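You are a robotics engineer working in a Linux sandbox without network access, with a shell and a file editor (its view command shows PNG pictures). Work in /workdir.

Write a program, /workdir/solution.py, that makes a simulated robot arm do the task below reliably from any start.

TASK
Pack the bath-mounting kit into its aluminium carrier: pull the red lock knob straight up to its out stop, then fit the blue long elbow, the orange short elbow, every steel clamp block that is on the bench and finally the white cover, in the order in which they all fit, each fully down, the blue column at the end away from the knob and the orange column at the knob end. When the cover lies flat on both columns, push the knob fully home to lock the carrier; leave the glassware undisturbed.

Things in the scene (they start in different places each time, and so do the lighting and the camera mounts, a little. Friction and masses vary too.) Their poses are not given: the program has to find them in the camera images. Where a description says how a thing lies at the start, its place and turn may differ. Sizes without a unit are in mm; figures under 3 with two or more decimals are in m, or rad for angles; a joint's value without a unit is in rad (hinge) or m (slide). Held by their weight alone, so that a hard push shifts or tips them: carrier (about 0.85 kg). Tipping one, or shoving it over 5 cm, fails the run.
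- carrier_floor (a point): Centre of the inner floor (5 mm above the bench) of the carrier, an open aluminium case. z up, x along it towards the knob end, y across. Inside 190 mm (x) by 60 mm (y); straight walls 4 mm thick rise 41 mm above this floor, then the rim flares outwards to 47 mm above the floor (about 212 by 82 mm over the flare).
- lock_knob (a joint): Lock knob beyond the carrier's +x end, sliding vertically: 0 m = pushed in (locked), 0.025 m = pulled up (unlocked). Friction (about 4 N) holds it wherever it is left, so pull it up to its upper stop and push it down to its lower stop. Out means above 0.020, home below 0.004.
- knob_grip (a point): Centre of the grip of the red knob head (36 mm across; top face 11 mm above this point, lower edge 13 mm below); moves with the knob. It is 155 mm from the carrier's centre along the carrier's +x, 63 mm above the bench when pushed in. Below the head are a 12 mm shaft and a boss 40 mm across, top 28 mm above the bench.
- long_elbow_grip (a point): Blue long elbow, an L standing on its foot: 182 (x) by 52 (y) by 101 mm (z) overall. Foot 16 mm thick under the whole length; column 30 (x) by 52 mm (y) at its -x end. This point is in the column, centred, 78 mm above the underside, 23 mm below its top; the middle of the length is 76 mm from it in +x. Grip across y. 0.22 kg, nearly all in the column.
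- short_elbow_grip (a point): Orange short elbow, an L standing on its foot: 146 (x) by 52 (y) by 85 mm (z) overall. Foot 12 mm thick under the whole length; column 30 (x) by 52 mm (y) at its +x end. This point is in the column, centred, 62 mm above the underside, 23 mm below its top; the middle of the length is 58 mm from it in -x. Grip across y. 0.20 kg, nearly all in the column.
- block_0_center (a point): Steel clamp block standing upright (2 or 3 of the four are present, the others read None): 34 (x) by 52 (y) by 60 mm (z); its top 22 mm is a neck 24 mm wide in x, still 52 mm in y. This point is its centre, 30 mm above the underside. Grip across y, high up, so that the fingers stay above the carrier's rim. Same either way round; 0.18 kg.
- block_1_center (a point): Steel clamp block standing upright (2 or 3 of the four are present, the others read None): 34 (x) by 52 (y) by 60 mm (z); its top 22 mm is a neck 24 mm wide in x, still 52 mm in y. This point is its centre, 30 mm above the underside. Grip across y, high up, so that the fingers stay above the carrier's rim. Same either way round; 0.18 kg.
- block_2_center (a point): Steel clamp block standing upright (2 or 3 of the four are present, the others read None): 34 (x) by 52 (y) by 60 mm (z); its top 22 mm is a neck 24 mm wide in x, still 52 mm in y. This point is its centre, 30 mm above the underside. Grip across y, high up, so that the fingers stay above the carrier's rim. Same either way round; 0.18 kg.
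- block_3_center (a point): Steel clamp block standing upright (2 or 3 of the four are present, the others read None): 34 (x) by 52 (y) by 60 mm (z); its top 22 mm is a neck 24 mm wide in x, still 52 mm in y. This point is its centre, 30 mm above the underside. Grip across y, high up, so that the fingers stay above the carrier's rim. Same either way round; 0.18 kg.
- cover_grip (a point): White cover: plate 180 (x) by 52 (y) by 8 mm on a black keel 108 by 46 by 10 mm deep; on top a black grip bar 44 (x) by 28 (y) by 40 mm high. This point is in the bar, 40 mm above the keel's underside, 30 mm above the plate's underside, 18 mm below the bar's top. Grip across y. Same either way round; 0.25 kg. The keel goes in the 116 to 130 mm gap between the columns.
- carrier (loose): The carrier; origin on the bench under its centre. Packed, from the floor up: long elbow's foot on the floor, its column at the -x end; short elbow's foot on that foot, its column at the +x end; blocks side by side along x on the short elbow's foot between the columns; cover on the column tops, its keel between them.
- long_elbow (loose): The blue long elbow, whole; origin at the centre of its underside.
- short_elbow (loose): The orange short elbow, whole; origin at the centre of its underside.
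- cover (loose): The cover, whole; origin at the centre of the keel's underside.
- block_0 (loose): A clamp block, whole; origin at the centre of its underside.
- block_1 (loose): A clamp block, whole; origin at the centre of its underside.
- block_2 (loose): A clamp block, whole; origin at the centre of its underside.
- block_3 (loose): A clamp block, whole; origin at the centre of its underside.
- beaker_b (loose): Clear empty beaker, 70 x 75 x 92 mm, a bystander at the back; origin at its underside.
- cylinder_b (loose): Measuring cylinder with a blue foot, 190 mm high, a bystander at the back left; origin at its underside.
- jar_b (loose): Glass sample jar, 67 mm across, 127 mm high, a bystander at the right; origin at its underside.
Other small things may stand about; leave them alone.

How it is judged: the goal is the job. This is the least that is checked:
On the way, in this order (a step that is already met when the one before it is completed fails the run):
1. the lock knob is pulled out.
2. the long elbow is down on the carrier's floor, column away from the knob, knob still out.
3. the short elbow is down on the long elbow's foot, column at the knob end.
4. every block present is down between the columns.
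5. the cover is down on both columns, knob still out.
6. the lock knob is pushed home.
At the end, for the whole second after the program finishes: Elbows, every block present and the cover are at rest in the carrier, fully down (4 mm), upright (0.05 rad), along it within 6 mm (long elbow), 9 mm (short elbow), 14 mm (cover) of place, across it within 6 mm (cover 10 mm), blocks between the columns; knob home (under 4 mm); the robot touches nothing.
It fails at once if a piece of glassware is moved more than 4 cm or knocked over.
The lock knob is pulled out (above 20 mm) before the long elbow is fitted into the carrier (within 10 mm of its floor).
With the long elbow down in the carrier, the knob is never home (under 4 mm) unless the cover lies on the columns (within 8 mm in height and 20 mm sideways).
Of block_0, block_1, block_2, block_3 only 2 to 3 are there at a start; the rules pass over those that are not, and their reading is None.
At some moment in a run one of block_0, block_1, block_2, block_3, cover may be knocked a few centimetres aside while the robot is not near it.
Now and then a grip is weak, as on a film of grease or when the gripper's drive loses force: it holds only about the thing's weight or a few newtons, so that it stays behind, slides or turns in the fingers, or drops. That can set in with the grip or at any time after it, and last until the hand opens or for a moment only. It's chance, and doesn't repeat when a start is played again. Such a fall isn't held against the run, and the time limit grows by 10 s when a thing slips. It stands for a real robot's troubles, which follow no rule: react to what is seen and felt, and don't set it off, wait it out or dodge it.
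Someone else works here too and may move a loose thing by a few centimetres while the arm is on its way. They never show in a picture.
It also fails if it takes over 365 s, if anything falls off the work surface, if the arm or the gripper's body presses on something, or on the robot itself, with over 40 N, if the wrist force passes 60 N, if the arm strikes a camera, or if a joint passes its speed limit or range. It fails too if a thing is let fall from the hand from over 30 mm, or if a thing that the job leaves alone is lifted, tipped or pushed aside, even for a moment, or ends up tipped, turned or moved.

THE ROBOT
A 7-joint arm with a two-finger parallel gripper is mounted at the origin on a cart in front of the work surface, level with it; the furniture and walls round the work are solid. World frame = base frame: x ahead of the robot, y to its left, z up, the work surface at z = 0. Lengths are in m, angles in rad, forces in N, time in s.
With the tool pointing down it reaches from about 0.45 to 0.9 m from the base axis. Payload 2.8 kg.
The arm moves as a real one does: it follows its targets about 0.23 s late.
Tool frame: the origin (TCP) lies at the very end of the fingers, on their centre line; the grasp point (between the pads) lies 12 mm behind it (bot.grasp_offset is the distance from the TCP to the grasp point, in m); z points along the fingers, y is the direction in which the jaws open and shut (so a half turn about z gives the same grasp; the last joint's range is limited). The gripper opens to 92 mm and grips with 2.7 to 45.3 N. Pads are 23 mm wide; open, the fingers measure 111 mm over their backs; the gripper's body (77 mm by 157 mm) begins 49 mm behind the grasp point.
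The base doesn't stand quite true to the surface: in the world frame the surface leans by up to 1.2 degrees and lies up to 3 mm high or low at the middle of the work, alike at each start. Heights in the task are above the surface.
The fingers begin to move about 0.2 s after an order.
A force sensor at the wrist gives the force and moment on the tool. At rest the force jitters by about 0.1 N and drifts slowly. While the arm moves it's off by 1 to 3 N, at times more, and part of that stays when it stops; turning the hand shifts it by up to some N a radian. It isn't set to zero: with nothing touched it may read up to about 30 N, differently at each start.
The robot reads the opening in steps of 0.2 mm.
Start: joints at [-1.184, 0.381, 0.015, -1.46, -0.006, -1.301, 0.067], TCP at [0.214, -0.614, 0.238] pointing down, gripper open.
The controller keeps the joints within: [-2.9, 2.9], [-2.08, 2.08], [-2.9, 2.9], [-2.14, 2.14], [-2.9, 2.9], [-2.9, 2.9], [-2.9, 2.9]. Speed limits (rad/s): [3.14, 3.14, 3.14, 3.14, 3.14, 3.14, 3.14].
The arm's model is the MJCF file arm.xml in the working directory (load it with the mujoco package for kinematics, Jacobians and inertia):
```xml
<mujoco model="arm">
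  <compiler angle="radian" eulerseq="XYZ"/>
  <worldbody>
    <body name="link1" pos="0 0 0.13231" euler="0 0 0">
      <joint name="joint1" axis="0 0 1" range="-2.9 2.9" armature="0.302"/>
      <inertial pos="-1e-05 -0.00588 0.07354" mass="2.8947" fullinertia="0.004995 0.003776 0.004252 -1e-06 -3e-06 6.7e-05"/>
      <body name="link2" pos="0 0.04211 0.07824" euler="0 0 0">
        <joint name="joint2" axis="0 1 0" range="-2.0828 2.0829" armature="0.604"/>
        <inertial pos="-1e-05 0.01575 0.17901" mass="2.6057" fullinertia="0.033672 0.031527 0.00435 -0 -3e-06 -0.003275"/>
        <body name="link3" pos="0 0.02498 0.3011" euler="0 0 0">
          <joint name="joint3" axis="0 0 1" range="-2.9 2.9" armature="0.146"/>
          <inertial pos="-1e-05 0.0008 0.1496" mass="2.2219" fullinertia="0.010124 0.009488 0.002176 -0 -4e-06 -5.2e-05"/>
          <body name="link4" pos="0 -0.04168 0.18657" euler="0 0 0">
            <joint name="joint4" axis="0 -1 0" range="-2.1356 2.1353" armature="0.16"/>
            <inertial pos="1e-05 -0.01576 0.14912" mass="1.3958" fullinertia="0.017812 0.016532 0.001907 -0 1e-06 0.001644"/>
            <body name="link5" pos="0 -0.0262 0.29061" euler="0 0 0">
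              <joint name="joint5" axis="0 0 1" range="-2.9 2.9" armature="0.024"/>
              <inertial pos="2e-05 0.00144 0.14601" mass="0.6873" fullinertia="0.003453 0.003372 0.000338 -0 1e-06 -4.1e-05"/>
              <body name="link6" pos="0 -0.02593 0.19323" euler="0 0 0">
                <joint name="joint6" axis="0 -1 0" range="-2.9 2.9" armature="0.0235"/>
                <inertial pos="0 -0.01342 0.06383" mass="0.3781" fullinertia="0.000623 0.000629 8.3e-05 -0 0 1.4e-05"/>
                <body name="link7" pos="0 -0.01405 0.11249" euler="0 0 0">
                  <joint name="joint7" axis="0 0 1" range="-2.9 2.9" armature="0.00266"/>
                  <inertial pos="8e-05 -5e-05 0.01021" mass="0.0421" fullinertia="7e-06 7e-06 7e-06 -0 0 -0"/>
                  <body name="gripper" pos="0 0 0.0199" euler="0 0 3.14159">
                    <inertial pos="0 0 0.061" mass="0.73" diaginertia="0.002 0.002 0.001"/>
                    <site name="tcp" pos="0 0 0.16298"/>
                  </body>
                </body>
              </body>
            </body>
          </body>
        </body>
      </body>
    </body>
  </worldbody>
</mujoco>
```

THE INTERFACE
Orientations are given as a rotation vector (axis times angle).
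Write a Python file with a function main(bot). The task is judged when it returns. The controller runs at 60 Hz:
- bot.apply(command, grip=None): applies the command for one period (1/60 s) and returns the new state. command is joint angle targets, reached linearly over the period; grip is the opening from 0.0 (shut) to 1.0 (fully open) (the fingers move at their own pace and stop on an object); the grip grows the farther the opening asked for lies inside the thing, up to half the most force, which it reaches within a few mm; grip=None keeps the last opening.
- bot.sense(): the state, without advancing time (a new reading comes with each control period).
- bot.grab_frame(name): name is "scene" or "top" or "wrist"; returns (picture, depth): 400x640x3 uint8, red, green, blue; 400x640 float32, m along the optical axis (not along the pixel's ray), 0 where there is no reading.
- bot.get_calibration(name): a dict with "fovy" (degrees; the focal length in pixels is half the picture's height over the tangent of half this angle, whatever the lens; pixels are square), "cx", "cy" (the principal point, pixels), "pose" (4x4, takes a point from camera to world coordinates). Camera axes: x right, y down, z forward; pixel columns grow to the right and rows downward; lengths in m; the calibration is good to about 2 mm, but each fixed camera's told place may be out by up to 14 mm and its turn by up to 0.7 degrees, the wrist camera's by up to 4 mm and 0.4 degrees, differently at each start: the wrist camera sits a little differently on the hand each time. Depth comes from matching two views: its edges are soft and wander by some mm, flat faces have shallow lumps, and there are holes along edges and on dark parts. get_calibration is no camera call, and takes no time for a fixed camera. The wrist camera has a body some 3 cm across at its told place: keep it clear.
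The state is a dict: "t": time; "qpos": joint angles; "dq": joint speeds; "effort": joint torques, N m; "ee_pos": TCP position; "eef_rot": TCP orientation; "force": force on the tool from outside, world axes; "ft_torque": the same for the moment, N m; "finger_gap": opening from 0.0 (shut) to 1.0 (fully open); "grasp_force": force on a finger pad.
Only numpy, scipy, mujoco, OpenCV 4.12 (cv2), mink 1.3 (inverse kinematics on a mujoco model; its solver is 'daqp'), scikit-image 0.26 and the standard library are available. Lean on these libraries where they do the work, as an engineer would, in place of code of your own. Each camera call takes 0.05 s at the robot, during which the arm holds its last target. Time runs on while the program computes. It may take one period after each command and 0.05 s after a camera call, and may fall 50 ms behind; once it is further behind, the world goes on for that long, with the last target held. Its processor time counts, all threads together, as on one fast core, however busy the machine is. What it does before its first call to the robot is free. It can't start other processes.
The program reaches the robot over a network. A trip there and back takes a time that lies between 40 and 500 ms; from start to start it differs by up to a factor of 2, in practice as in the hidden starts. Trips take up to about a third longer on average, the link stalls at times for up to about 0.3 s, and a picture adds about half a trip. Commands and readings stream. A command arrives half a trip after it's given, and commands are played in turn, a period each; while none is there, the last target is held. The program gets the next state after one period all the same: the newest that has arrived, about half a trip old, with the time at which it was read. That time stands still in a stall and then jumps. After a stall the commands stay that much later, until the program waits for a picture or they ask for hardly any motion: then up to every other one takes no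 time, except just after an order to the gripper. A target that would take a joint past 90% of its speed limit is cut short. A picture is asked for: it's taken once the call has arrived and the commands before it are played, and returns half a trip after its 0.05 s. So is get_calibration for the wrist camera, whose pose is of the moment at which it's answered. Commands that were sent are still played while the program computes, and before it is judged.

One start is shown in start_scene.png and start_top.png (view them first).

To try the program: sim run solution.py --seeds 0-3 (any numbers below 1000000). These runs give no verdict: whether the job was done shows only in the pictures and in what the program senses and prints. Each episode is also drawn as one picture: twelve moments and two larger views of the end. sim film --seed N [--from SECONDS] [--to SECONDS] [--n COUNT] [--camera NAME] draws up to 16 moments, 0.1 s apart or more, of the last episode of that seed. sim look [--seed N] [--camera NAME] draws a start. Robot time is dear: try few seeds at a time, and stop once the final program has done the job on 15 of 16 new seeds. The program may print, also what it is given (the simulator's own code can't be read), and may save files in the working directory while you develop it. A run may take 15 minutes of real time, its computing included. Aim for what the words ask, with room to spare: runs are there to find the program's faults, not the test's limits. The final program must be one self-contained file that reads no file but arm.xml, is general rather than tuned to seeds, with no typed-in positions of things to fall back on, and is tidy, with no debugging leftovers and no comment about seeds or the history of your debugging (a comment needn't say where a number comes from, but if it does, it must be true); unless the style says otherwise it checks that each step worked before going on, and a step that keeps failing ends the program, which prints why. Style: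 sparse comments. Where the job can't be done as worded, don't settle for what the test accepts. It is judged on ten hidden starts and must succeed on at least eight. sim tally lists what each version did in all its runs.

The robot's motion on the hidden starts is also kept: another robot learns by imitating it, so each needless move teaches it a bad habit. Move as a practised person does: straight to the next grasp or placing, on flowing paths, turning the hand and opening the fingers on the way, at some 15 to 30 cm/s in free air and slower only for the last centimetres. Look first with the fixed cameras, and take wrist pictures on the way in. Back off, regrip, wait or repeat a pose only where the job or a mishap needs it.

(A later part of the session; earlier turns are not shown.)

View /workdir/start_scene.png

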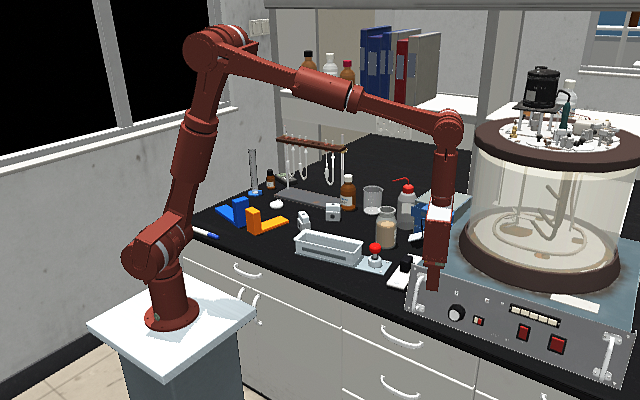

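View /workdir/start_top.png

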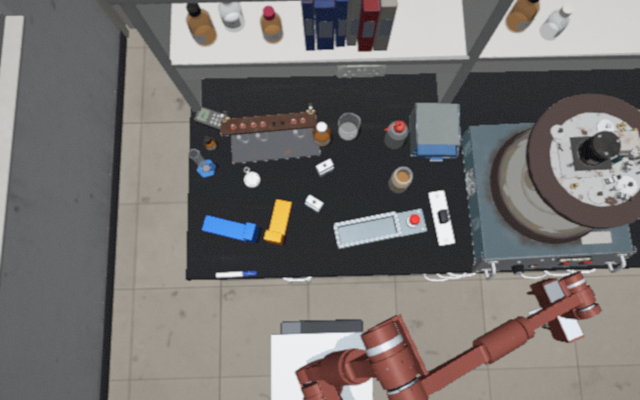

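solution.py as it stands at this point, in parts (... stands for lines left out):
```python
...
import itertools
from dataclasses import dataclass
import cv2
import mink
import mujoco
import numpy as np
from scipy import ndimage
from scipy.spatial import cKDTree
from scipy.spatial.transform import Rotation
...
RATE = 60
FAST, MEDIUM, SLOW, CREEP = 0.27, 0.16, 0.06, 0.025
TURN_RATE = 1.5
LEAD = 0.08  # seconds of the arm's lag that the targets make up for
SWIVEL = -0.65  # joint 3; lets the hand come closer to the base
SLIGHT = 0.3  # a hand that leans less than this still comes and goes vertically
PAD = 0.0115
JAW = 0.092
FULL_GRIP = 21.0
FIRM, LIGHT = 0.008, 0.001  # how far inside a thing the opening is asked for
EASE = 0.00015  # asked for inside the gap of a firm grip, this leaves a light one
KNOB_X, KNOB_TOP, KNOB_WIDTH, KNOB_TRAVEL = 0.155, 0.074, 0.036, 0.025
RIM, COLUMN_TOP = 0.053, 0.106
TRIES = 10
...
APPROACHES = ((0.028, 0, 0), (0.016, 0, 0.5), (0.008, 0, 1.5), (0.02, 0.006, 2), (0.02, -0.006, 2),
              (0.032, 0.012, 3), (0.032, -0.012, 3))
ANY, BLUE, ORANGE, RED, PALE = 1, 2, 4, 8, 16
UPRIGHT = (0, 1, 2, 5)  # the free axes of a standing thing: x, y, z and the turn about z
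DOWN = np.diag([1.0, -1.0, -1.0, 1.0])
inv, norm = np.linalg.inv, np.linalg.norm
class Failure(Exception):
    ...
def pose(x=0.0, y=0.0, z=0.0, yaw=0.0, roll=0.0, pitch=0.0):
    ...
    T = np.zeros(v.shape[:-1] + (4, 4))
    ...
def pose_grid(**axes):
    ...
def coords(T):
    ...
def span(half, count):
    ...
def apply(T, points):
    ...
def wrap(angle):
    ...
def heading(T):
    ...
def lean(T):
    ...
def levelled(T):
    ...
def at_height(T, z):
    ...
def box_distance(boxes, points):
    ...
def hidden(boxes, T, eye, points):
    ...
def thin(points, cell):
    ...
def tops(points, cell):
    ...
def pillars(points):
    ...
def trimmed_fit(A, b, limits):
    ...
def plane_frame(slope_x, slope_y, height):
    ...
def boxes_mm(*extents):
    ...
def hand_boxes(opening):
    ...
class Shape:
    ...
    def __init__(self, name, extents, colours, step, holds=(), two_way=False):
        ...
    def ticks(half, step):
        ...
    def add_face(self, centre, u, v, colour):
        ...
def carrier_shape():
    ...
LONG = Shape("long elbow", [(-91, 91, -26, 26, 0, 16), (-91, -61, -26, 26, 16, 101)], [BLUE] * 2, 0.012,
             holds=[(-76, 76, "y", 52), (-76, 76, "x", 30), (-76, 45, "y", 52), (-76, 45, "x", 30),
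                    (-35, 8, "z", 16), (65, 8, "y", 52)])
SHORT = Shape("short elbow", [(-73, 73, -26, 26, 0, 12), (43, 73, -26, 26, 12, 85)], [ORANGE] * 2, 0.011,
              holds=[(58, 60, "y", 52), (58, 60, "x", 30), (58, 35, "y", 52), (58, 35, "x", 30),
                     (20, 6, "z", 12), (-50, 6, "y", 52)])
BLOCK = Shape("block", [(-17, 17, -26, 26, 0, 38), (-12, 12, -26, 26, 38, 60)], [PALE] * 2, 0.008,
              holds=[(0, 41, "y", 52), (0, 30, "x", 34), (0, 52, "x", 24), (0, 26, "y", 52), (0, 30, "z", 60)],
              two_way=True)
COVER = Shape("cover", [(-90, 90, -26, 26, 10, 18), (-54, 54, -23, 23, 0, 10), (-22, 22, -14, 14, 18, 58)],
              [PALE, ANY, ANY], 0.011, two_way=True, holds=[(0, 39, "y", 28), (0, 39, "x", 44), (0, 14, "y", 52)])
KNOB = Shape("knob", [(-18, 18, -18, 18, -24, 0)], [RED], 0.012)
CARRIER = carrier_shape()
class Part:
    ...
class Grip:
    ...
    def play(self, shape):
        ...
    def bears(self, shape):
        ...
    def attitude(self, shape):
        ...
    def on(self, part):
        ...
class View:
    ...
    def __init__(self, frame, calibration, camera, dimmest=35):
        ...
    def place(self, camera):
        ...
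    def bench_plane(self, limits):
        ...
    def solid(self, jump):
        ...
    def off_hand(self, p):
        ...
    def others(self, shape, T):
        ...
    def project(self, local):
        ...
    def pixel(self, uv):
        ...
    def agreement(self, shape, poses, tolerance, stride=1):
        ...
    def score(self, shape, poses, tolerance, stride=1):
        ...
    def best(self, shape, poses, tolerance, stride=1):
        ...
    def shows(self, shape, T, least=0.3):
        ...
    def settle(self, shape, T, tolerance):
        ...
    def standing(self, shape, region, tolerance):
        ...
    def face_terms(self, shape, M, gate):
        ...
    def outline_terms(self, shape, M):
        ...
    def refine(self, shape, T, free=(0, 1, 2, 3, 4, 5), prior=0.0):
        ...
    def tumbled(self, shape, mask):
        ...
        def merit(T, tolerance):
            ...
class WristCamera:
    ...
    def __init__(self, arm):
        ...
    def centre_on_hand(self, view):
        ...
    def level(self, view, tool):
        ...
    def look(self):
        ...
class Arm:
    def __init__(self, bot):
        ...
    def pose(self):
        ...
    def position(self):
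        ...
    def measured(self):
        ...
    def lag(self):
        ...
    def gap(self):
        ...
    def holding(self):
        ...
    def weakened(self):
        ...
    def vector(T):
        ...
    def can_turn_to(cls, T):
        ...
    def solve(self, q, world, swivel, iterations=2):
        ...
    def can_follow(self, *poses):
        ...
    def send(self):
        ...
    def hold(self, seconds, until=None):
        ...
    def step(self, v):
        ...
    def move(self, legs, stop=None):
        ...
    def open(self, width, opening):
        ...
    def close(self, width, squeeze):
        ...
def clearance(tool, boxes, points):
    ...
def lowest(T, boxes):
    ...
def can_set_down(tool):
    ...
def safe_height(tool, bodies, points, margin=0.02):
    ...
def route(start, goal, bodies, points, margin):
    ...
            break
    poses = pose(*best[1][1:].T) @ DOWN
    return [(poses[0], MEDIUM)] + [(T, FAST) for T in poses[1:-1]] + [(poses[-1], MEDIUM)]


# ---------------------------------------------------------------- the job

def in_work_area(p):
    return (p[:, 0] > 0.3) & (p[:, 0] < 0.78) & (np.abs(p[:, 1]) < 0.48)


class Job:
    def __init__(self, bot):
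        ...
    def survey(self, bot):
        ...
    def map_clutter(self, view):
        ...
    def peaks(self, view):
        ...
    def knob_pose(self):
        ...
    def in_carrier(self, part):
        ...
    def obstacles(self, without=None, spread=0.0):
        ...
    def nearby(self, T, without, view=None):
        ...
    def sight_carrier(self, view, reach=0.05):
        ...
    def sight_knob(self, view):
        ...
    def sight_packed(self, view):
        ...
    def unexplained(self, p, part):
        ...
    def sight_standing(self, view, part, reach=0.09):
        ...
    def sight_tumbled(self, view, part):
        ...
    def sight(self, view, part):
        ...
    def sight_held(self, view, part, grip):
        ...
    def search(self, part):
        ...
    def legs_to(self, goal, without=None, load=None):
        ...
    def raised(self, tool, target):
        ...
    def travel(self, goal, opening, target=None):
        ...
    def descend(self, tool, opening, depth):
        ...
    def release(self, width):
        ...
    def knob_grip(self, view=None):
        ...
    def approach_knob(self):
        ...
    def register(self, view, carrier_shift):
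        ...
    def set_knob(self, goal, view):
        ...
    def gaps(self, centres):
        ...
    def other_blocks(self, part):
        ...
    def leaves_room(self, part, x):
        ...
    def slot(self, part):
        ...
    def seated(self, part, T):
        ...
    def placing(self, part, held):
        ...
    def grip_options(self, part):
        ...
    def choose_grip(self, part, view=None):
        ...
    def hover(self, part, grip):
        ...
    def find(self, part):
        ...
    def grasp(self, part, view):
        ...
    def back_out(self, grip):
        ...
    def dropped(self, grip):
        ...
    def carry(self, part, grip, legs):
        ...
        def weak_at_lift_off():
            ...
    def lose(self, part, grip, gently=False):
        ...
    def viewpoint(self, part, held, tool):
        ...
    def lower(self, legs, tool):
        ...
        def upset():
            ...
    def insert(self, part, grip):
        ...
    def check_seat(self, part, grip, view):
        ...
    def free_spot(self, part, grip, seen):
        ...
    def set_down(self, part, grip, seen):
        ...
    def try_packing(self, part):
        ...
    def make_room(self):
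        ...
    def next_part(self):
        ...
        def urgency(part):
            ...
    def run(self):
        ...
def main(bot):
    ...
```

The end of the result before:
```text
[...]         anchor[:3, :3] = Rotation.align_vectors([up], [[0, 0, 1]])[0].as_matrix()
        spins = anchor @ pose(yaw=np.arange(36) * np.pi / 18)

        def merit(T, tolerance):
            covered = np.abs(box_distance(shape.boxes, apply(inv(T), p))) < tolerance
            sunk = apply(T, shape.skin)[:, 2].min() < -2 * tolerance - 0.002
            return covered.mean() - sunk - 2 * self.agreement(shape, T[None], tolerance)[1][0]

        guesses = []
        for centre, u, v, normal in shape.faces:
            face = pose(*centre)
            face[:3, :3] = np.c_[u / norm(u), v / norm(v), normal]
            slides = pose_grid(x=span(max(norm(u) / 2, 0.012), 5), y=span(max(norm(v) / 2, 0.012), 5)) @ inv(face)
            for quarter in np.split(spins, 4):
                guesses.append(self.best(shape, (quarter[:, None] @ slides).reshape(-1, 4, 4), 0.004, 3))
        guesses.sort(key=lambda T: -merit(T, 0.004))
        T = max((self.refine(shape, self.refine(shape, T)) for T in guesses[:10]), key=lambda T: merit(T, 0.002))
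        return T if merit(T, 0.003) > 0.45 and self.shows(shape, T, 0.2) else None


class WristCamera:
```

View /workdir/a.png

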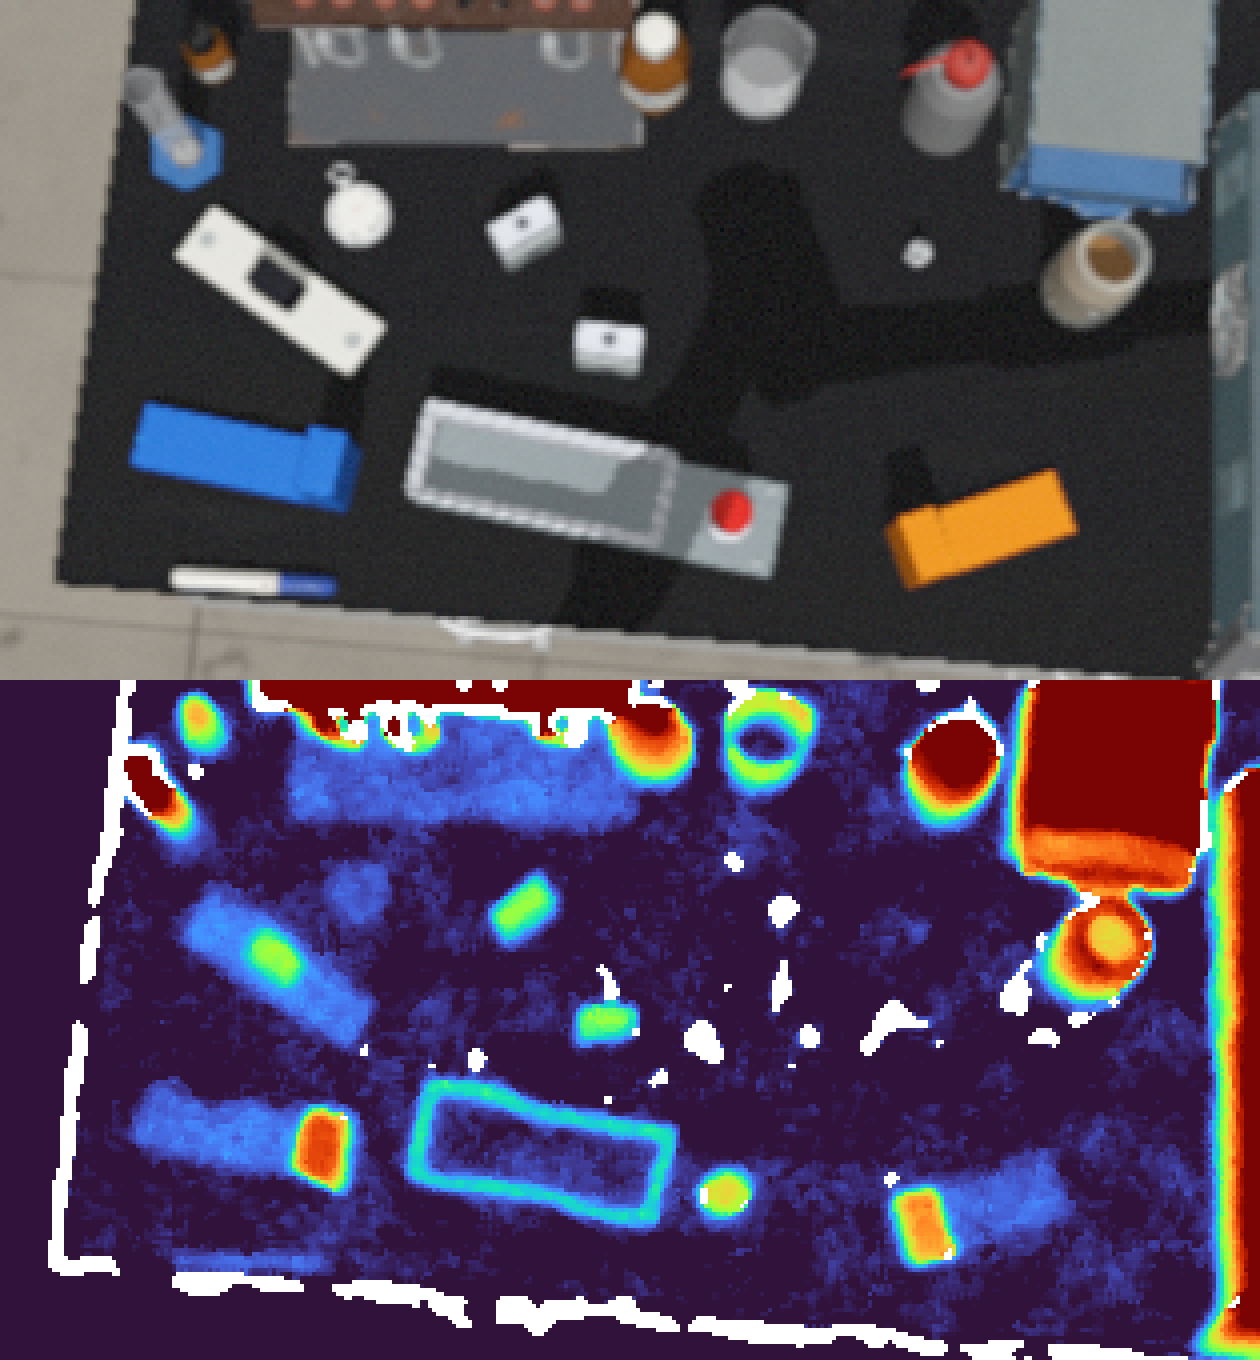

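```bash
cd /workdir && ls t | tr '\n' ' '; cat > o6.py <<'E'
import pickle,glob,numpy as np,cv2,solution as S
rows=[];tiles=[]
for f in sorted(glob.glob('t/*.pkl')):
    o=pickle.load(open(f,'rb'));c=o['top'][0]
    class B:
        def sense(s): return o['s']
        def get_calibration(s,n): return c
        def grab_frame(s,n): return o[n][1][0]
    v=S.View(o['top'][1][0],c,c['pose'],85);pl,b=v.bench_plane((0.025, 0.012, 0.008, 0.008));v.place(S.inv(S.plane_frame(*pl))@v.camera)
    j=S.Job.__new__(S.Job)
    try: j.__init__(B())
    except S.Failure as e: print(f,e)
    for pk,a in j.peaks(v):
        if abs(pk[2]-.06)>.022: continue
        ps=v.standing(S.BLOCK,lambda p:S.norm(p[:,:2]-pk[:2],axis=1)<.012,.016)
        if not len(ps): continue
        T=v.settle(S.BLOCK,ps[0],.014);s1=v.score(S.BLOCK,T[None],.028)[0]
        G=S.pose(*pk[:2])@S.pose_grid(x=S.span(.009,4),y=S.span(.009,4),yaw=np.arange(12)*np.pi/12)
        T2=v.settle(S.BLOCK,v.best(S.BLOCK,G,.028,3),.028);s2=v.score(S.BLOCK,T2[None],.028)[0]
        s3=v.score(S.BLOCK,T2[None],.06)[0]
        s4=v.score(S.BLOCK,T[None],.06)[0]
        kind=[p.shape.name for p in j.parts if S.norm(p.pose[:2,3]-pk[:2])<.03]
        u,w=v.project(S.apply(S.inv(v.camera),pk)).astype(int)
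        rows.append((round(float(s1),2),round(float(s2),2),round(float(s3),2),round(float(s4),2),a,pk.round(3).tolist(),f,kind))
for k in (True,False):
    R=sorted(r for r in rows if (r[-1]==['block'])==k)
    print(len(R))
    for r in (R[:16] if k else R[::-1][:22]):print(r)
    print(np.min([r[:5] for r in R],0),np.max([r[:5] for r in R],0),np.min([r[5] for r in R],0),np.max([r[5] for r in R],0))
E
python3 o6.py; grep -n "def in_work_area" -A4 solution.py; sed -n '/def sight_packed/,$p' solution.py
```

```text
100.pkl 101.pkl 102.pkl 103.pkl 104.pkl 105.pkl 106.pkl 107.pkl 108.pkl 109.pkl 110.pkl 111.pkl 112.pkl 113.pkl 114.pkl 115.pkl 116.pkl 117.pkl 118.pkl 119.pkl 120.pkl 121.pkl 122.pkl 123.pkl 124.pkl 125.pkl 126.pkl 127.pkl 128.pkl 129.pkl 130.pkl 131.pkl 132.pkl 133.pkl 134.pkl 135.pkl 136.pkl 137.pkl 138.pkl 139.pkl 140.pkl 141.pkl 142.pkl 143.pkl 144.pkl 145.pkl 146.pkl 147.pkl 705.pkl t/705.pkl the top camera shows too few of: block
121
(0.53, 0.62, 0.77, 0.72, 112, [0.6729999780654907, 0.0949999988079071, 0.057999998331069946], 't/131.pkl', ['block'])
(0.56, 0.69, 0.76, 0.7, 122, [0.6119999885559082, -0.2669999897480011, 0.05999999865889549], 't/132.pkl', ['block'])
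(0.56, 0.74, 0.87, 0.79, 123, [0.6949999928474426, -0.057999998331069946, 0.0560000017285347], 't/140.pkl', ['block'])
(0.57, 0.63, 0.74, 0.79, 102, [0.6970000267028809, -0.014999999664723873, 0.05400000140070915], 't/124.pkl', ['block'])
(0.58, 0.81, 0.88, 0.75, 121, [0.6570000052452087, 0.06700000166893005, 0.05700000002980232], 't/113.pkl', ['block'])
(0.59, 0.65, 0.84, 0.62, 130, [0.5809999704360962, -0.22599999606609344, 0.05700000002980232], 't/131.pkl', ['block'])
(0.6, 0.67, 0.87, 0.9, 113, [0.6499999761581421, -0.0689999982714653, 0.0560000017285347], 't/110.pkl', ['block'])
(0.6, 0.7, 0.73, 0.63, 130, [0.6290000081062317, -0.1720000058412552, 0.05700000002980232], 't/129.pkl', ['block'])
(0.61, 0.79, 0.89, 0.92, 116, [0.6610000133514404, 0.06800000369548798, 0.057999998331069946], 't/125.pkl', ['block'])
(0.61, 0.8, 0.87, 0.84, 128, [0.6899999976158142, -0.02199999988079071, 0.05999999865889549], 't/103.pkl', ['block'])
(0.64, 0.72, 0.89, 0.94, 105, [0.6439999938011169, 0.023000000044703484, 0.054999999701976776], 't/134.pkl', ['block'])
(0.65, 0.8, 0.87, 0.86, 143, [0.625, -0.04600000008940697, 0.05900000035762787], 't/116.pkl', ['block'])
(0.66, 0.67, 0.67, 0.76, 132, [0.6480000019073486, -0.1809999942779541, 0.0560000017285347], 't/115.pkl', ['block'])
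(0.66, 0.73, 0.94, 0.76, 116, [0.6100000143051147, -0.1679999977350235, 0.05999999865889549], 't/137.pkl', ['block'])
(0.67, 0.75, 0.88, 0.9, 106, [0.6650000214576721, -0.14300000667572021, 0.05299999937415123], 't/143.pkl', ['block'])
(0.67, 0.77, 0.91, 0.81, 127, [0.5820000171661377, -0.1599999964237213, 0.05900000035762787], 't/135.pkl', ['block'])
[  0.53   0.62   0.67   0.62 102.  ] [  0.97   1.     1.     0.99 182.  ] [ 0.50400001 -0.35100001  0.052     ] [0.71399999 0.234      0.063     ]
45
(0.73, 0.78, 0.97, 0.93, 126, [0.4580000042915344, 0.0820000022649765, 0.0560000017285347], 't/120.pkl', ['cover'])
(0.62, 0.63, 0.78, 0.82, 106, [0.45399999618530273, 0.1340000033378601, 0.0560000017285347], 't/102.pkl', ['cover'])
(0.54, 0.49, 0.77, 0.82, 98, [0.40400001406669617, 0.07699999958276749, 0.05700000002980232], 't/144.pkl', ['cover'])
(0.53, 0.67, 0.74, 0.68, 134, [0.47099998593330383, 0.1599999964237213, 0.054999999701976776], 't/137.pkl', ['cover'])
(0.48, 0.57, 0.81, 0.76, 105, [0.38499999046325684, 0.1080000028014183, 0.054999999701976776], 't/122.pkl', ['cover'])
(0.48, 0.47, 0.61, 0.61, 126, [0.4269999861717224, 0.32199999690055847, 0.054999999701976776], 't/125.pkl', ['cover'])
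(0.44, 0.47, 0.61, 0.58, 106, [0.4169999957084656, 0.33799999952316284, 0.05400000140070915], 't/113.pkl', ['cover'])
(0.38, 0.68, 0.96, 0.52, 100, [0.5609999895095825, 0.00800000037997961, 0.05400000140070915], 't/705.pkl', [])
(0.35, 0.34, 0.79, 0.54, 99, [0.7390000224113464, -0.1589999943971634, 0.05900000035762787], 't/145.pkl', [])
(0.3, 0.57, 0.6, 0.46, 140, [0.5609999895095825, -0.3009999990463257, 0.05700000002980232], 't/109.pkl', ['cover'])
(0.3, 0.37, 0.37, 0.33, 159, [0.5360000133514404, -0.38999998569488525, 0.05900000035762787], 't/138.pkl', ['cover'])
(0.28, 0.46, 0.46, 0.4, 137, [0.5360000133514404, 0.24699999392032623, 0.054999999701976776], 't/116.pkl', ['cover'])
(0.26, 0.33, 0.5, 0.43, 121, [0.4009999930858612, -0.375, 0.05700000002980232], 't/119.pkl', ['cover'])
(0.25, 0.36, 0.43, 0.39, 115, [0.5839999914169312, 0.3610000014305115, 0.057999998331069946], 't/124.pkl', ['cover'])
(0.25, 0.34, 0.91, 0.86, 95, [0.7229999899864197, -0.12600000202655792, 0.05999999865889549], 't/122.pkl', [])
(0.24, 0.3, 0.4, 0.4, 113, [0.5460000038146973, 0.33500000834465027, 0.0560000017285347], 't/139.pkl', ['cover'])
(0.24, 0.25, 0.39, 0.37, 112, [0.47699999809265137, 0.3140000104904175, 0.054999999701976776], 't/134.pkl', ['cover'])
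(0.21, 0.31, 0.65, 0.7, 68, [0.7260000109672546, -0.12600000202655792, 0.06199999898672104], 't/106.pkl', [])
(0.19, 0.23, 0.53, 0.56, 102, [0.49300000071525574, -0.32600000500679016, 0.05299999937415123], 't/100.pkl', ['cover'])
(0.18, 0.36, 0.78, 0.9, 84, [0.734000027179718, -0.12800000607967377, 0.057999998331069946], 't/135.pkl', [])
(0.18, 0.27, 0.85, 0.84, 92, [0.7409999966621399, -0.11999999731779099, 0.05700000002980232], 't/101.pkl', [])
(0.17, 0.21, 0.62, 0.69, 48, [0.7570000290870667, -0.10400000214576721, 0.0560000017285347], 't/116.pkl', [])
[-2.5e-01 -3.0e-02  2.7e-01 -1.1e-01  4.8e+01] [  0.73   0.78   0.97   0.93 159.  ] [ 0.382 -0.414  0.051] [0.75700003 0.39899999 0.062     ]
716:def in_work_area(p):
717-    return (p[:, 0] > 0.3) & (p[:, 0] < 0.78) & (np.abs(p[:, 1]) < 0.48)
718-
719-
720-class Job:
    def sight_packed(self, view):
        """Refits the packed parts. A block or cover that no longer sits well counts as loose again."""
        packed = [p for p in self.parts if p.seat is not None]
        for part in reversed(packed):
            shape, T = part.shape, self.carrier @ part.seat
            if shape is BLOCK:
                shifts = span(0.06, 61)
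                for other in packed:
                    if other.shape is BLOCK and other is not part:
                        apart = other.seat[0, 3] - part.seat[0, 3]
                        shifts = shifts[(apart - shifts) * np.sign(apart) > 0.02]
                poses = self.carrier @ pose(x=shifts) @ part.seat
                T = poses[(view.score(shape, poses, 0.003) - 1.5 * np.abs(shifts)).argmax()]
            part.pose = view.best(shape, np.array([view.refine(shape, T, (0,), prior=2), T]), 0.003)
            match, miss = view.agreement(shape, part.pose[None], 0.004)
            if match > 0.08 and miss < 0.3 * match:
                part.seat = inv(self.carrier) @ part.pose
            elif shape.two_way and miss > 0.08 + 0.5 * match:
                part.lost = True
        for part in packed:
            if part.lost or (part.shape is COVER and not self.seated(part, part.pose)):
                print(f"the packed {part.shape.name} has been knocked out of place")
                part.seat = None
        return all(part.seat is not None for part in packed)

    def unexplained(self, p, part):
        """Which points belong neither to the carrier nor to another part."""
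        free = box_distance(CARRIER.boxes, apply(inv(self.carrier), p)) > 0.004
        for other in self.parts:
            if other is not part and other.shape.colour == part.shape.colour:
                T, margin = (other.pose, 0.01) if other.seat is None else (self.carrier @ other.seat, 0.003)
                free &= box_distance(other.shape.boxes, apply(inv(T), p)) > margin
        return free

    def sight_standing(self, view, part, reach=0.09):
        shape = part.shape
        expected = apply(part.pose, shape.grip)[:2]
        poses = view.standing(shape, lambda p: (norm(p[:, :2] - expected, axis=1) < reach)
                              & self.unexplained(p, part), 0.005)
        for _ in range(3):
            if not len(poses):
                break
            T = view.refine(shape, view.settle(shape, poses[0], 0.003), UPRIGHT)
            if view.shows(shape, T, 0.45):
                return T
            poses = poses[norm(poses[:, :2, 3] - poses[0, :2, 3], axis=1) > 0.02]
        return None

    def sight_tumbled(self, view, part):
        mask = (view.colours & part.shape.colour > 0) & view.solid(0.008)
        mask &= (view.points[..., 2] > 0.005) & (view.points[..., 2] < 0.2)
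        p = view.points[mask]
        distance, nearest = cKDTree(self.clutter[:, :2]).query(p[:, :2])
        new = (distance > 0.006) | (p[:, 2] > self.clutter[nearest, 2] + 0.008)
        mask[mask] = new & self.unexplained(p, part) & view.off_hand(p) & in_work_area(p)
        mask = ndimage.binary_opening(mask, iterations=2)
        bridge = np.ones((7, 7) if part.shape is BLOCK else (15, 15), np.uint8)
        labels = ndimage.label(cv2.dilate(mask.astype(np.uint8), bridge))[0] * mask
        blobs = [labels == i for i in np.flatnonzero(np.bincount(labels[mask]) > 300)]
        blobs.sort(key=lambda blob: norm(view.points[blob].mean(0)[:2] - part.pose[:2, 3]))
        size = norm(np.ptp(part.shape.skin, axis=0))
        for blob in [b for b in blobs if np.ptp(view.points[b], axis=0).max() < 1.6 * size][:4]:
            T = view.tumbled(part.shape, blob)
            if T is not None and in_work_area(T[None, :3, 3])[0]:
                return levelled(T) if lean(T) < 0.03 else T
        return None

    def sight(self, view, part):
        T = self.sight_standing(view, part)
        if T is None and not part.lost:
            T = view.refine(part.shape, part.pose)
            T = T if view.shows(part.shape, T, 0.4) else None
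        if T is None:
            T = self.sight_tumbled(view, part)
        part.lost, part.likely_upright = T is None, False
        if T is not None:
            part.pose = T
        return T is not None

    def sight_held(self, view, part, grip):
        """The part's pose in the tool frame, allowing for sliding and turning between the pads."""
        expected = inv(grip.tool)
        slips = pose_grid(x=span(0.012, 5), z=np.arange(-0.01, 0.036, 0.005), pitch=span(1.2, 25))
        poses = view.tool @ pose(z=-PAD) @ slips @ pose(z=PAD) @ expected
        guesses = view.tool @ expected, view.best(part.shape, poses, 0.004, 3)
        fits = [view.refine(part.shape, T, grip.play(part.shape)) for T in guesses]
        T = view.best(part.shape, np.array(fits), 0.002)
        return inv(view.tool) @ T if view.shows(part.shape, T, 0.12) else None

    def search(self, part):
        """Looks for a part where it was last, then from higher up and along the bench."""
        x, y, _ = apply(part.pose, part.shape.grip)
        x, y = np.array([x, y]) * max(1, 0.42 / np.hypot(x, y))
        sweep = [(0.52, side, 0.26) for side in sorted((-0.22, 0.0, 0.22), key=lambda side: abs(side - y))]
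        tallest = part.shape.top if part.likely_upright else norm(np.ptp(part.shape.skin, axis=0))
        for place in [(x, y, max(tallest + 0.05, self.arm.pose[2, 3])), (x, y, 0.3)] + sweep:
            bearing = np.arctan2(place[1], place[0])
            yaw = bearing + np.clip(Arm.vector(self.arm.pose)[3] - bearing, -2.55, 2.55)
            self.travel(self.raised(pose(*place, yaw) @ DOWN, part), 0.08, part)
            view = self.camera.look()
            if norm(self.carrier[:2, 3] - place[:2]) < 0.12:
                self.sight_carrier(view, 0.03)
            if self.sight(view, part):
                return view
        raise Failure(f"the {part.shape.name} can't be found")

    # ---- moving about

    def legs_to(self, goal, without=None, load=None):
        bodies = [(hand_boxes(self.arm.opening), np.eye(4))] + ([load] if load else [])
        start = self.arm.pose
        p = self.obstacles(without, 0.025)
        if not load and isinstance(without, Part) and not without.lost:
            p = np.vstack([p, apply(without.pose, without.shape.skin)])
        ends = np.array([start[:2, 3], goal[:2, 3]])
        p = p[((p[:, :2] > ends.min(0) - 0.22) & (p[:, :2] < ends.max(0) + 0.22)).all(1) & (p[:, 2] > 0.02)]
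        return route(start, goal, bodies, tops(p, 0.01), self.margin)

    def raised(self, tool, target):
        floor = safe_height(tool, [(hand_boxes(0.08), np.eye(4))], self.obstacles(target, 0.025))
        return at_height(tool, max(tool[2, 3], floor))

    def travel(self, goal, opening, target=None):
        legs = self.legs_to(goal, target)
        legs[1] += (opening,)
        self.arm.move(legs)

    def descend(self, tool, opening, depth):
        """Lines up clear of a thing that reaches `depth` into the hand, and slides the fingers over it."""
        jaw = tool[:3, 1]
        up = np.array([0, 0, 1]) - jaw[2] * jaw if lean(tool @ DOWN) < SLIGHT else -tool[:3, 2]
        offset = self.arm.pose[:3, 3] - tool[:3, 3]
        back = min(max(offset @ up, depth + 0.02), depth + 0.025 + norm(np.cross(offset, up)) / 2)
        self.arm.opening = opening
        self.arm.move([(pose(*back * up) @ tool, MEDIUM), (pose(*0.012 * up) @ tool, 0.12), (tool, SLOW)])

    def release(self, width):
        """Lets go, and takes a picture while the fingers open."""
        self.arm.opening = width + 0.014
        view = self.camera.look()
        self.arm.open(width, self.arm.opening)
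        return view

    # ---- the knob

    def knob_grip(self, view=None):
        top = self.knob_pose()
        points = self.nearby(top, KNOB, view)
        boxes, now = hand_boxes(KNOB_WIDTH + 0.024), Arm.vector(self.arm.pose)[3]
        options = []
        for yaw, depth in itertools.product(np.arange(24) * np.pi / 12, (0.021, 0.015)):
            tool = top @ pose(z=-depth, yaw=yaw) @ DOWN
            if Arm.can_turn_to(tool):
                options.append((abs(Arm.vector(tool)[3] - now) + abs(np.sin(yaw)) + (depth < 0.02), tool))
        best = np.inf, None
        for cost, tool in sorted(options, key=lambda o: o[0]):
            if cost < best[0]:
                room = clearance(pose(z=-self.knob) @ tool, boxes, points)
                cost += 300 * max(0.015 - room, 0)
                if room > 0.002 and cost < best[0]:
                    best = cost, tool
        if best[1] is None:
            raise Failure("there is no room for the hand at the knob")
        return best[1]

    def approach_knob(self):
        first = not self.camera.centred
        before, goal = self.carrier, pose(z=0.058) @ self.knob_grip()
        if first:
            floor = safe_height(goal, [(hand_boxes(JAW), np.eye(4))], self.clutter, self.margin)
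            goal = at_height(goal, max(goal[2, 3], floor - 0.015))
        for _ in range(2):
            self.travel(goal, JAW if first else KNOB_WIDTH + 0.03)
            view = self.camera.look()
            if self.sight_carrier(view, 0.08 if first else 0.05) and self.sight_knob(view):
                if first:
                    self.register(view, self.carrier[:3, 3] - before[:3, 3])
                return view
            goal = pose(*self.carrier[:3, 0] * -0.08) @ at_height(goal, 0.25)
        raise Failure("the wrist camera doesn't show the carrier and its knob")

    def register(self, view, carrier_shift):
        """Takes out the top camera's offset, by the things that the wrist camera sees as well."""
        shifts = [carrier_shift]
        for part in sorted(self.parts, key=lambda p: norm(p.pose[:2, 3] - view.camera[:2, 3]))[:3]:
< truncated lines 234-366 >
..."The pose on the way in from which the part is looked at."""
        if grip is None:
            tool = pose(*part.pose[:3, 3], np.arctan2(part.pose[1, 3], part.pose[0, 3])) @ DOWN
        else:
            tool = grip.on(part)
            tool = tool if lean(tool @ DOWN) < SLIGHT else pose(*Arm.vector(tool)[:4]) @ DOWN
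        tool = at_height(tool, apply(part.pose, part.shape.skin)[:, 2].max() + 0.045)
        room = clearance(tool, hand_boxes(0.08), self.nearby(part.pose, part))
        return tool if room > 0.008 else self.raised(tool, part)

    def find(self, part):
        """Brings the hand close over the part. Returns a wrist picture that shows it, or None."""
        view = self.search(part) if part.lost else None
        for _ in range(2):
            hover = self.hover(part, self.choose_grip(part, view))
            if view and (norm(hover[:3, 3] - self.arm.pose[:3, 3]) < 0.06 or self.seated(part, part.pose)):
                break
            self.travel(hover, 0.08, part)
            view = self.camera.look()
            if not self.sight(view, part):
                print(f"the {part.shape.name} isn't where it was")
                return None
        return view

    def grasp(self, part, view):
        grip = self.choose_grip(part, view)
        if grip is None:
            print(f"the hand can't get at the {part.shape.name}")
            return None
        tool = grip.on(part)
        ahead = pose(z=0.065) @ tool if lean(tool @ DOWN) < SLIGHT else tool @ pose(z=-0.075)
        line = np.linspace(Arm.vector(self.arm.pose), Arm.vector(ahead), 7)
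        points, body = self.nearby(part.pose, part), hand_boxes(grip.opening)[2:]
        if (norm(line[-1, :2] - line[0, :2]) > 0.07 or norm(line[-1, 3:] - line[0, 3:]) > 0.7
                or min(clearance(T, body, points) for T in pose(*line[1:-1].T) @ DOWN) < 0.003):
            self.travel(ahead, grip.opening, part)
        self.descend(tool, grip.opening, part.shape.top - part.shape.grip[2] + PAD if grip.direct else 0.05)
        if self.arm.close(grip.width, FIRM):
            return grip
        print(f"the fingers missed the {part.shape.name}")
        part.failed_grips += (grip.tool,)
        self.back_out(grip)
        return None

    def back_out(self, grip):
        self.arm.open(grip.width, grip.opening)
        if lean(self.arm.pose @ DOWN) > SLIGHT:
            self.arm.move([(self.arm.pose @ pose(z=-0.06), MEDIUM)])

    def dropped(self, grip):
        return self.arm.gap < grip.width - 0.004

    def carry(self, part, grip, legs):
        """Follows the legs with the part in hand, regripping if the grip fades at lift-off. False if it is lost."""
        arm, start = self.arm, self.arm.pose
        resting = lowest(part.pose, part.shape.boxes) < 0.003

        def weak_at_lift_off():
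            return resting and arm.weakened and norm(arm.pose[:3, 3] - start[:3, 3]) < 0.025

        for regrips in itertools.count():
            if arm.move(legs, lambda: self.dropped(grip) or (regrips < 3 and weak_at_lift_off())):
                part.pose = arm.pose @ inv(grip.tool)
                return True
            if self.dropped(grip):
                break
            print(f"the grip on the {part.shape.name} feels weak; gripping it again")
            arm.opening = arm.gap - EASE
            arm.move([(start, 0.1)])
            arm.open(grip.width, grip.opening)
            arm.close(grip.width, FIRM)
        self.lose(part, grip, gently=norm(arm.position - start[:3, 3]) < 0.07)
        return False

    def lose(self, part, grip, gently=False):
        print(f"the {part.shape.name} slipped out of the hand")
        part.pose = inv(self.arm.bench) @ self.arm.measured @ inv(grip.tool)
        part.lost, part.likely_upright = True, gently

    def viewpoint(self, part, held, tool):
        """A pose on the way to the slot from which the rim shows past the hand and its load."""
        bodies = [(hand_boxes(part.shape.holds[0][1]), np.eye(4)), (part.shape.boxes, held)]
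        points = self.obstacles(part, 0.025)
        points = points[norm(points[:, :2] - tool[:2, 3], axis=1) < 0.32]
        above = at_height(tool, safe_height(tool, bodies, points))
        rim = apply(self.carrier, CARRIER.rim * [0.95, 0.85, 0.93])
        ends = (np.abs(CARRIER.rim[:, 0]) > 0.104) & (np.abs(CARRIER.rim[:, 1]) < 0.034)
        packed = [(p.shape.boxes, self.carrier @ p.seat) for p in self.parts if p.seat is not None]
        sides, ends = np.flatnonzero(~ends), np.flatnonzero(ends)
        corners = pose_grid(x=span(0.014, 3), y=span(0.019, 2), z=[BLOCK.top])[:, :3, 3]
        marks = np.vstack([rim] + [apply(place, corners) for boxes, place in packed if boxes is part.shape.boxes])
        start, fingers = self.arm.pose[:2, 3], bodies[0][0][:2] + [[-0.003], [0.003]]
        best = np.inf, above
        for T in pose_grid(x=span(0.09, 7), y=span(0.09, 7)) @ above:
            cost = norm(T[:2, 3] - start) + 1.3 * norm(T[:2, 3] - tool[:2, 3])
            if cost > best[0] or norm(T[:2, 3]) < 0.4:
                continue
            camera = T @ self.camera.mount
            x, y, z = apply(inv(camera), marks).T
            seen = (np.abs(x) < 1.1 * z) & (y > -0.68 * z) & (y < 0.38 * z)
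            for boxes, place in packed + [(fingers, T), (part.shape.boxes + [[-0.003], [0.003]], T @ held)]:
                seen &= ~hidden(boxes, place, camera[:3, 3], marks)
            cost += 0.3 * max(1 - seen[ends].sum() / 6, 0) + 0.3 * max(1 - seen[sides].sum() / 30, 0)
            cost += 0.1 * (~seen[len(rim):].reshape(-1, 2, 3).any(1)).sum()
            if cost < best[0]:
                height = max(safe_height(T, bodies, points), above[2, 3])
                cost += 2 * (height - above[2, 3])
                if cost < best[0]:
                    best = cost, at_height(T, height)
        return best[1]

    def lower(self, legs, tool):
        """Lowers the part with a light grip, which slides rather than presses. False if it is stopped short."""
        arm, forces, grips = self.arm, [], []
        rest = arm.state["force"]

        def upset():
            forces.append(arm.state["force"] - rest)
            grips.append(arm.holding)
            blocked = len(forces) > 4 and norm(np.median(forces[-5:], axis=0)) > 7
            return (blocked or not any(grips[-2:])) and arm.position[2] > tool[2, 3] + 0.005

        ease = arm.gap - (3 * EASE if arm.weakened else EASE)
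        legs = legs[:-1] + [(*legs[-1], ease), (pose(z=0.005) @ tool, SLOW), (pose(z=-0.001) @ tool, CREEP)]
        if not arm.move(legs, upset):
            return False
        arm.hold(1.0, lambda: upset() or arm.position[2] < tool[2, 3] + 0.002)
        return not upset()

    def insert(self, part, grip):
        """Takes the gripped part to its slot and lets go of it there."""
        arm, shape, held = self.arm, part.shape, inv(grip.tool)
        for _ in range(3):
            viewpoint = self.viewpoint(part, held, self.placing(part, held))
            if not self.carry(part, grip, self.legs_to(viewpoint, part, (shape.boxes, held))):
                return
            view = self.camera.look()
            if not arm.holding:
                return self.lose(part, grip)
            ready = self.sight_carrier(view) and self.sight_packed(view)
            if ready and shape is BLOCK:
                ready = any(gap[2] for gap in self.gaps(self.other_blocks(part)[0]))
            held = self.sight_held(view, part, grip)
            if held is None:
                break
            grip.tool, part.pose = inv(held), view.tool @ held
            tool = self.placing(part, held)
            room = clearance(tool, hand_boxes(grip.width + 0.014), self.nearby(tool @ held, part))
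            if not ready or lean(tool @ DOWN) > 0.45 or room < 0.002:
                break
            entry = (RIM if shape is LONG else COLUMN_TOP) - self.slot(part)[2, 3]
            above = pose(z=entry + 0.024) @ tool
            legs = [(at_height(arm.pose, max(arm.pose[2, 3], above[2, 3])), MEDIUM), (above, MEDIUM),
                    (pose(z=entry + 0.008) @ tool, 0.08), (pose(z=max(entry - 0.01, 0.006)) @ tool, SLOW)]
            if self.lower(legs, tool):
                return self.check_seat(part, grip, self.release(grip.width))
            if not arm.holding:
                return self.lose(part, grip, gently=True)
            print(f"the {shape.name} met something on the way in")
            arm.opening = grip.width - FIRM
        print(f"setting the {shape.name} down for a fresh grip")
        self.set_down(part, grip, view.others(shape, view.tool @ inv(grip.tool)))

    def check_seat(self, part, grip, view):
        T = view.refine(part.shape, view.tool @ inv(grip.tool), grip.play(part.shape), prior=2)
        part.pose = T
        if not view.shows(part.shape, T, 0.12):
            part.lost = True
        elif self.seated(part, T):
            part.seat = inv(self.carrier) @ T
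        if part.seat is None:
            print(f"the {part.shape.name} isn't down in its place")

    def free_spot(self, part, grip, seen):
        """A tool pose that puts the held part on clear bench, upright if this grip allows it."""
        shape, arm = part.shape, self.arm
        points = tops(np.vstack([self.obstacles(part), seen]), 0.01)
        tree, points = cKDTree(points[:, :2]), pillars(points)
        attitude = grip.attitude(shape)
        spots = pose_grid(x=np.arange(0.44, 0.69, 0.03), y=span(0.36, 25), yaw=np.arange(12) * np.pi / 6) @ attitude
        lying = lean(attitude) > 1
        runway = shape.grip + np.outer([0.05, 0.08, 0.11], [0, 0, 1])  # where the hand comes from to stand it up
        outline = np.vstack([thin(shape.skin, 0.03), runway])
        feet = outline @ spots[:, :2, :3].transpose(0, 2, 1) + spots[:, None, :2, 3]
        room = tree.query(feet, distance_upper_bound=0.05)[0].min(1).clip(max=0.05)
        spots, feet, room = spots[room > 0.02], feet[room > 0.02], room[room > 0.02]
        now = Arm.vector(arm.pose)
        options = []
        for spot, foot, free in zip(spots, feet, room):
            tool = spot @ grip.tool
            within_reach = 0.43 < norm(tool[:2, 3] - 0.295 * tool[:2, 2]) < 0.78
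            if within_reach and foot[:, 0].min() > self.front_edge + 0.03 and Arm.can_turn_to(tool):
                change = Arm.vector(tool) - now
                cost = norm(change[:2]) + 0.1 * norm(change[3:]) - 8 * free + abs(tool[0, 3] - 0.53)
                wrist = tool[:2, 3] + 0.21 * spot[:2, 2]
                options.append((cost + 5 * lying * abs(norm(wrist) - 0.6), spot, tool))
        boxes = hand_boxes(grip.opening)
        for _, spot, tool in sorted(options, key=lambda o: o[0]):
            near = points[norm(points[:, :2] - apply(tool, np.array([0, 0, -0.2]))[:2], axis=1) < 0.28]
            if (min(clearance(T, boxes, near) for T in (tool, tool @ pose(z=-0.06))) > 0.025
                    and arm.can_follow(pose(z=0.1) @ tool, tool, tool @ pose(z=-0.06))):
                held_at, part.pose = part.pose, spot
                regrip, part.pose = self.choose_grip(part), held_at
                if regrip and (can_set_down(regrip.tool) if lying else regrip.direct):
                    return tool
        raise Failure(f"there is no room to set the {shape.name} down")

    def set_down(self, part, grip, seen):
        """Puts the part on the bench, clear of the points last seen, so that it can be gripped afresh."""
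        arm, shape = self.arm, part.shape
        for _ in range(4):
            tool = self.free_spot(part, grip, seen)
            spot = tool @ inv(grip.tool)
            if not self.carry(part, grip, self.legs_to(pose(z=0.075) @ tool, part, (shape.boxes, inv(grip.tool)))):
                return
            view = self.camera.look()
            if not arm.holding:
                return self.lose(part, grip)
            held = self.sight_held(view, part, grip)
            if held is None:
                break
            grip.tool, part.pose = inv(held), view.tool @ held
            seen = np.vstack([seen, view.others(shape, part.pose)])
            tool = spot @ grip.tool
            if (clearance(spot, shape.boxes, pillars(seen)) > 0.008
                    and lowest(tool, hand_boxes(grip.opening)) > 0.003 and arm.can_follow(tool)):
                break
        else:
            raise Failure(f"there is no room to set the {shape.name} down")
        self.lower([(pose(z=0.03) @ tool, MEDIUM), (pose(z=0.015) @ tool, SLOW)], tool)
        part.pose = spot
        self.back_out(grip)

    def try_packing(self, part):
        part.tries += 1
        if part.tries > TRIES:
            raise Failure(f"the {part.shape.name} isn't packed after {TRIES} tries")
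        view = self.find(part)
        if view is None:
            return
        if self.in_carrier(part) and self.sight_carrier(view):
            self.sight_packed(view)
        if self.seated(part, part.pose):
            part.seat = inv(self.carrier) @ part.pose
        elif grip := self.grasp(part, view):
            if grip.direct:
                self.insert(part, grip)
            else:
                self.set_down(part, grip, view.others(part.shape, part.pose))
        if part.seat is not None:
            print(f"{part.shape.name} packed")

    def make_room(self):
        """If the packed blocks leave no room for the rest, the one furthest astray counts as loose again."""
        blocks = [p for p in self.parts if p.shape is BLOCK and p.seat is not None]
        if blocks and not self.leaves_room(blocks[0], blocks[0].seat[0, 3]):
            print("a packed block is in the way of the next")
            lo, hi, _ = self.gaps([])[0]
            part = max(blocks, key=lambda p: np.abs(np.linspace(lo + 0.017, hi - 0.017, 3) - p.seat[0, 3]).min())
            part.pose, part.seat = self.carrier @ part.seat, None

    def next_part(self):
        """Of the kind that is due, one that is astray in the carrier or lost, else the nearest."""
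        def urgency(part):
            return ((LONG, SHORT, BLOCK, COVER).index(part.shape), not self.in_carrier(part), not part.lost,
                    part.tries // 3, norm(part.pose[:2, 3] - self.arm.pose[:2, 3]))

        return min((p for p in self.parts if p.seat is None), key=urgency, default=None)

    def run(self):
        self.set_knob(KNOB_TRAVEL, self.approach_knob())
        print("knob out")
        while True:
            while part := self.next_part():
                self.try_packing(part)
                self.make_room()
            view = self.approach_knob()
            if self.sight_packed(view):
                break
        self.set_knob(0.0, view)
        self.arm.move([(pose(z=0.06) @ self.arm.pose, MEDIUM)])
        print("knob home: the kit is packed and locked")


def main(bot):
    try:
        Job(bot).run()
    except Failure as reason:
        print(f"stopped: {reason}")
```

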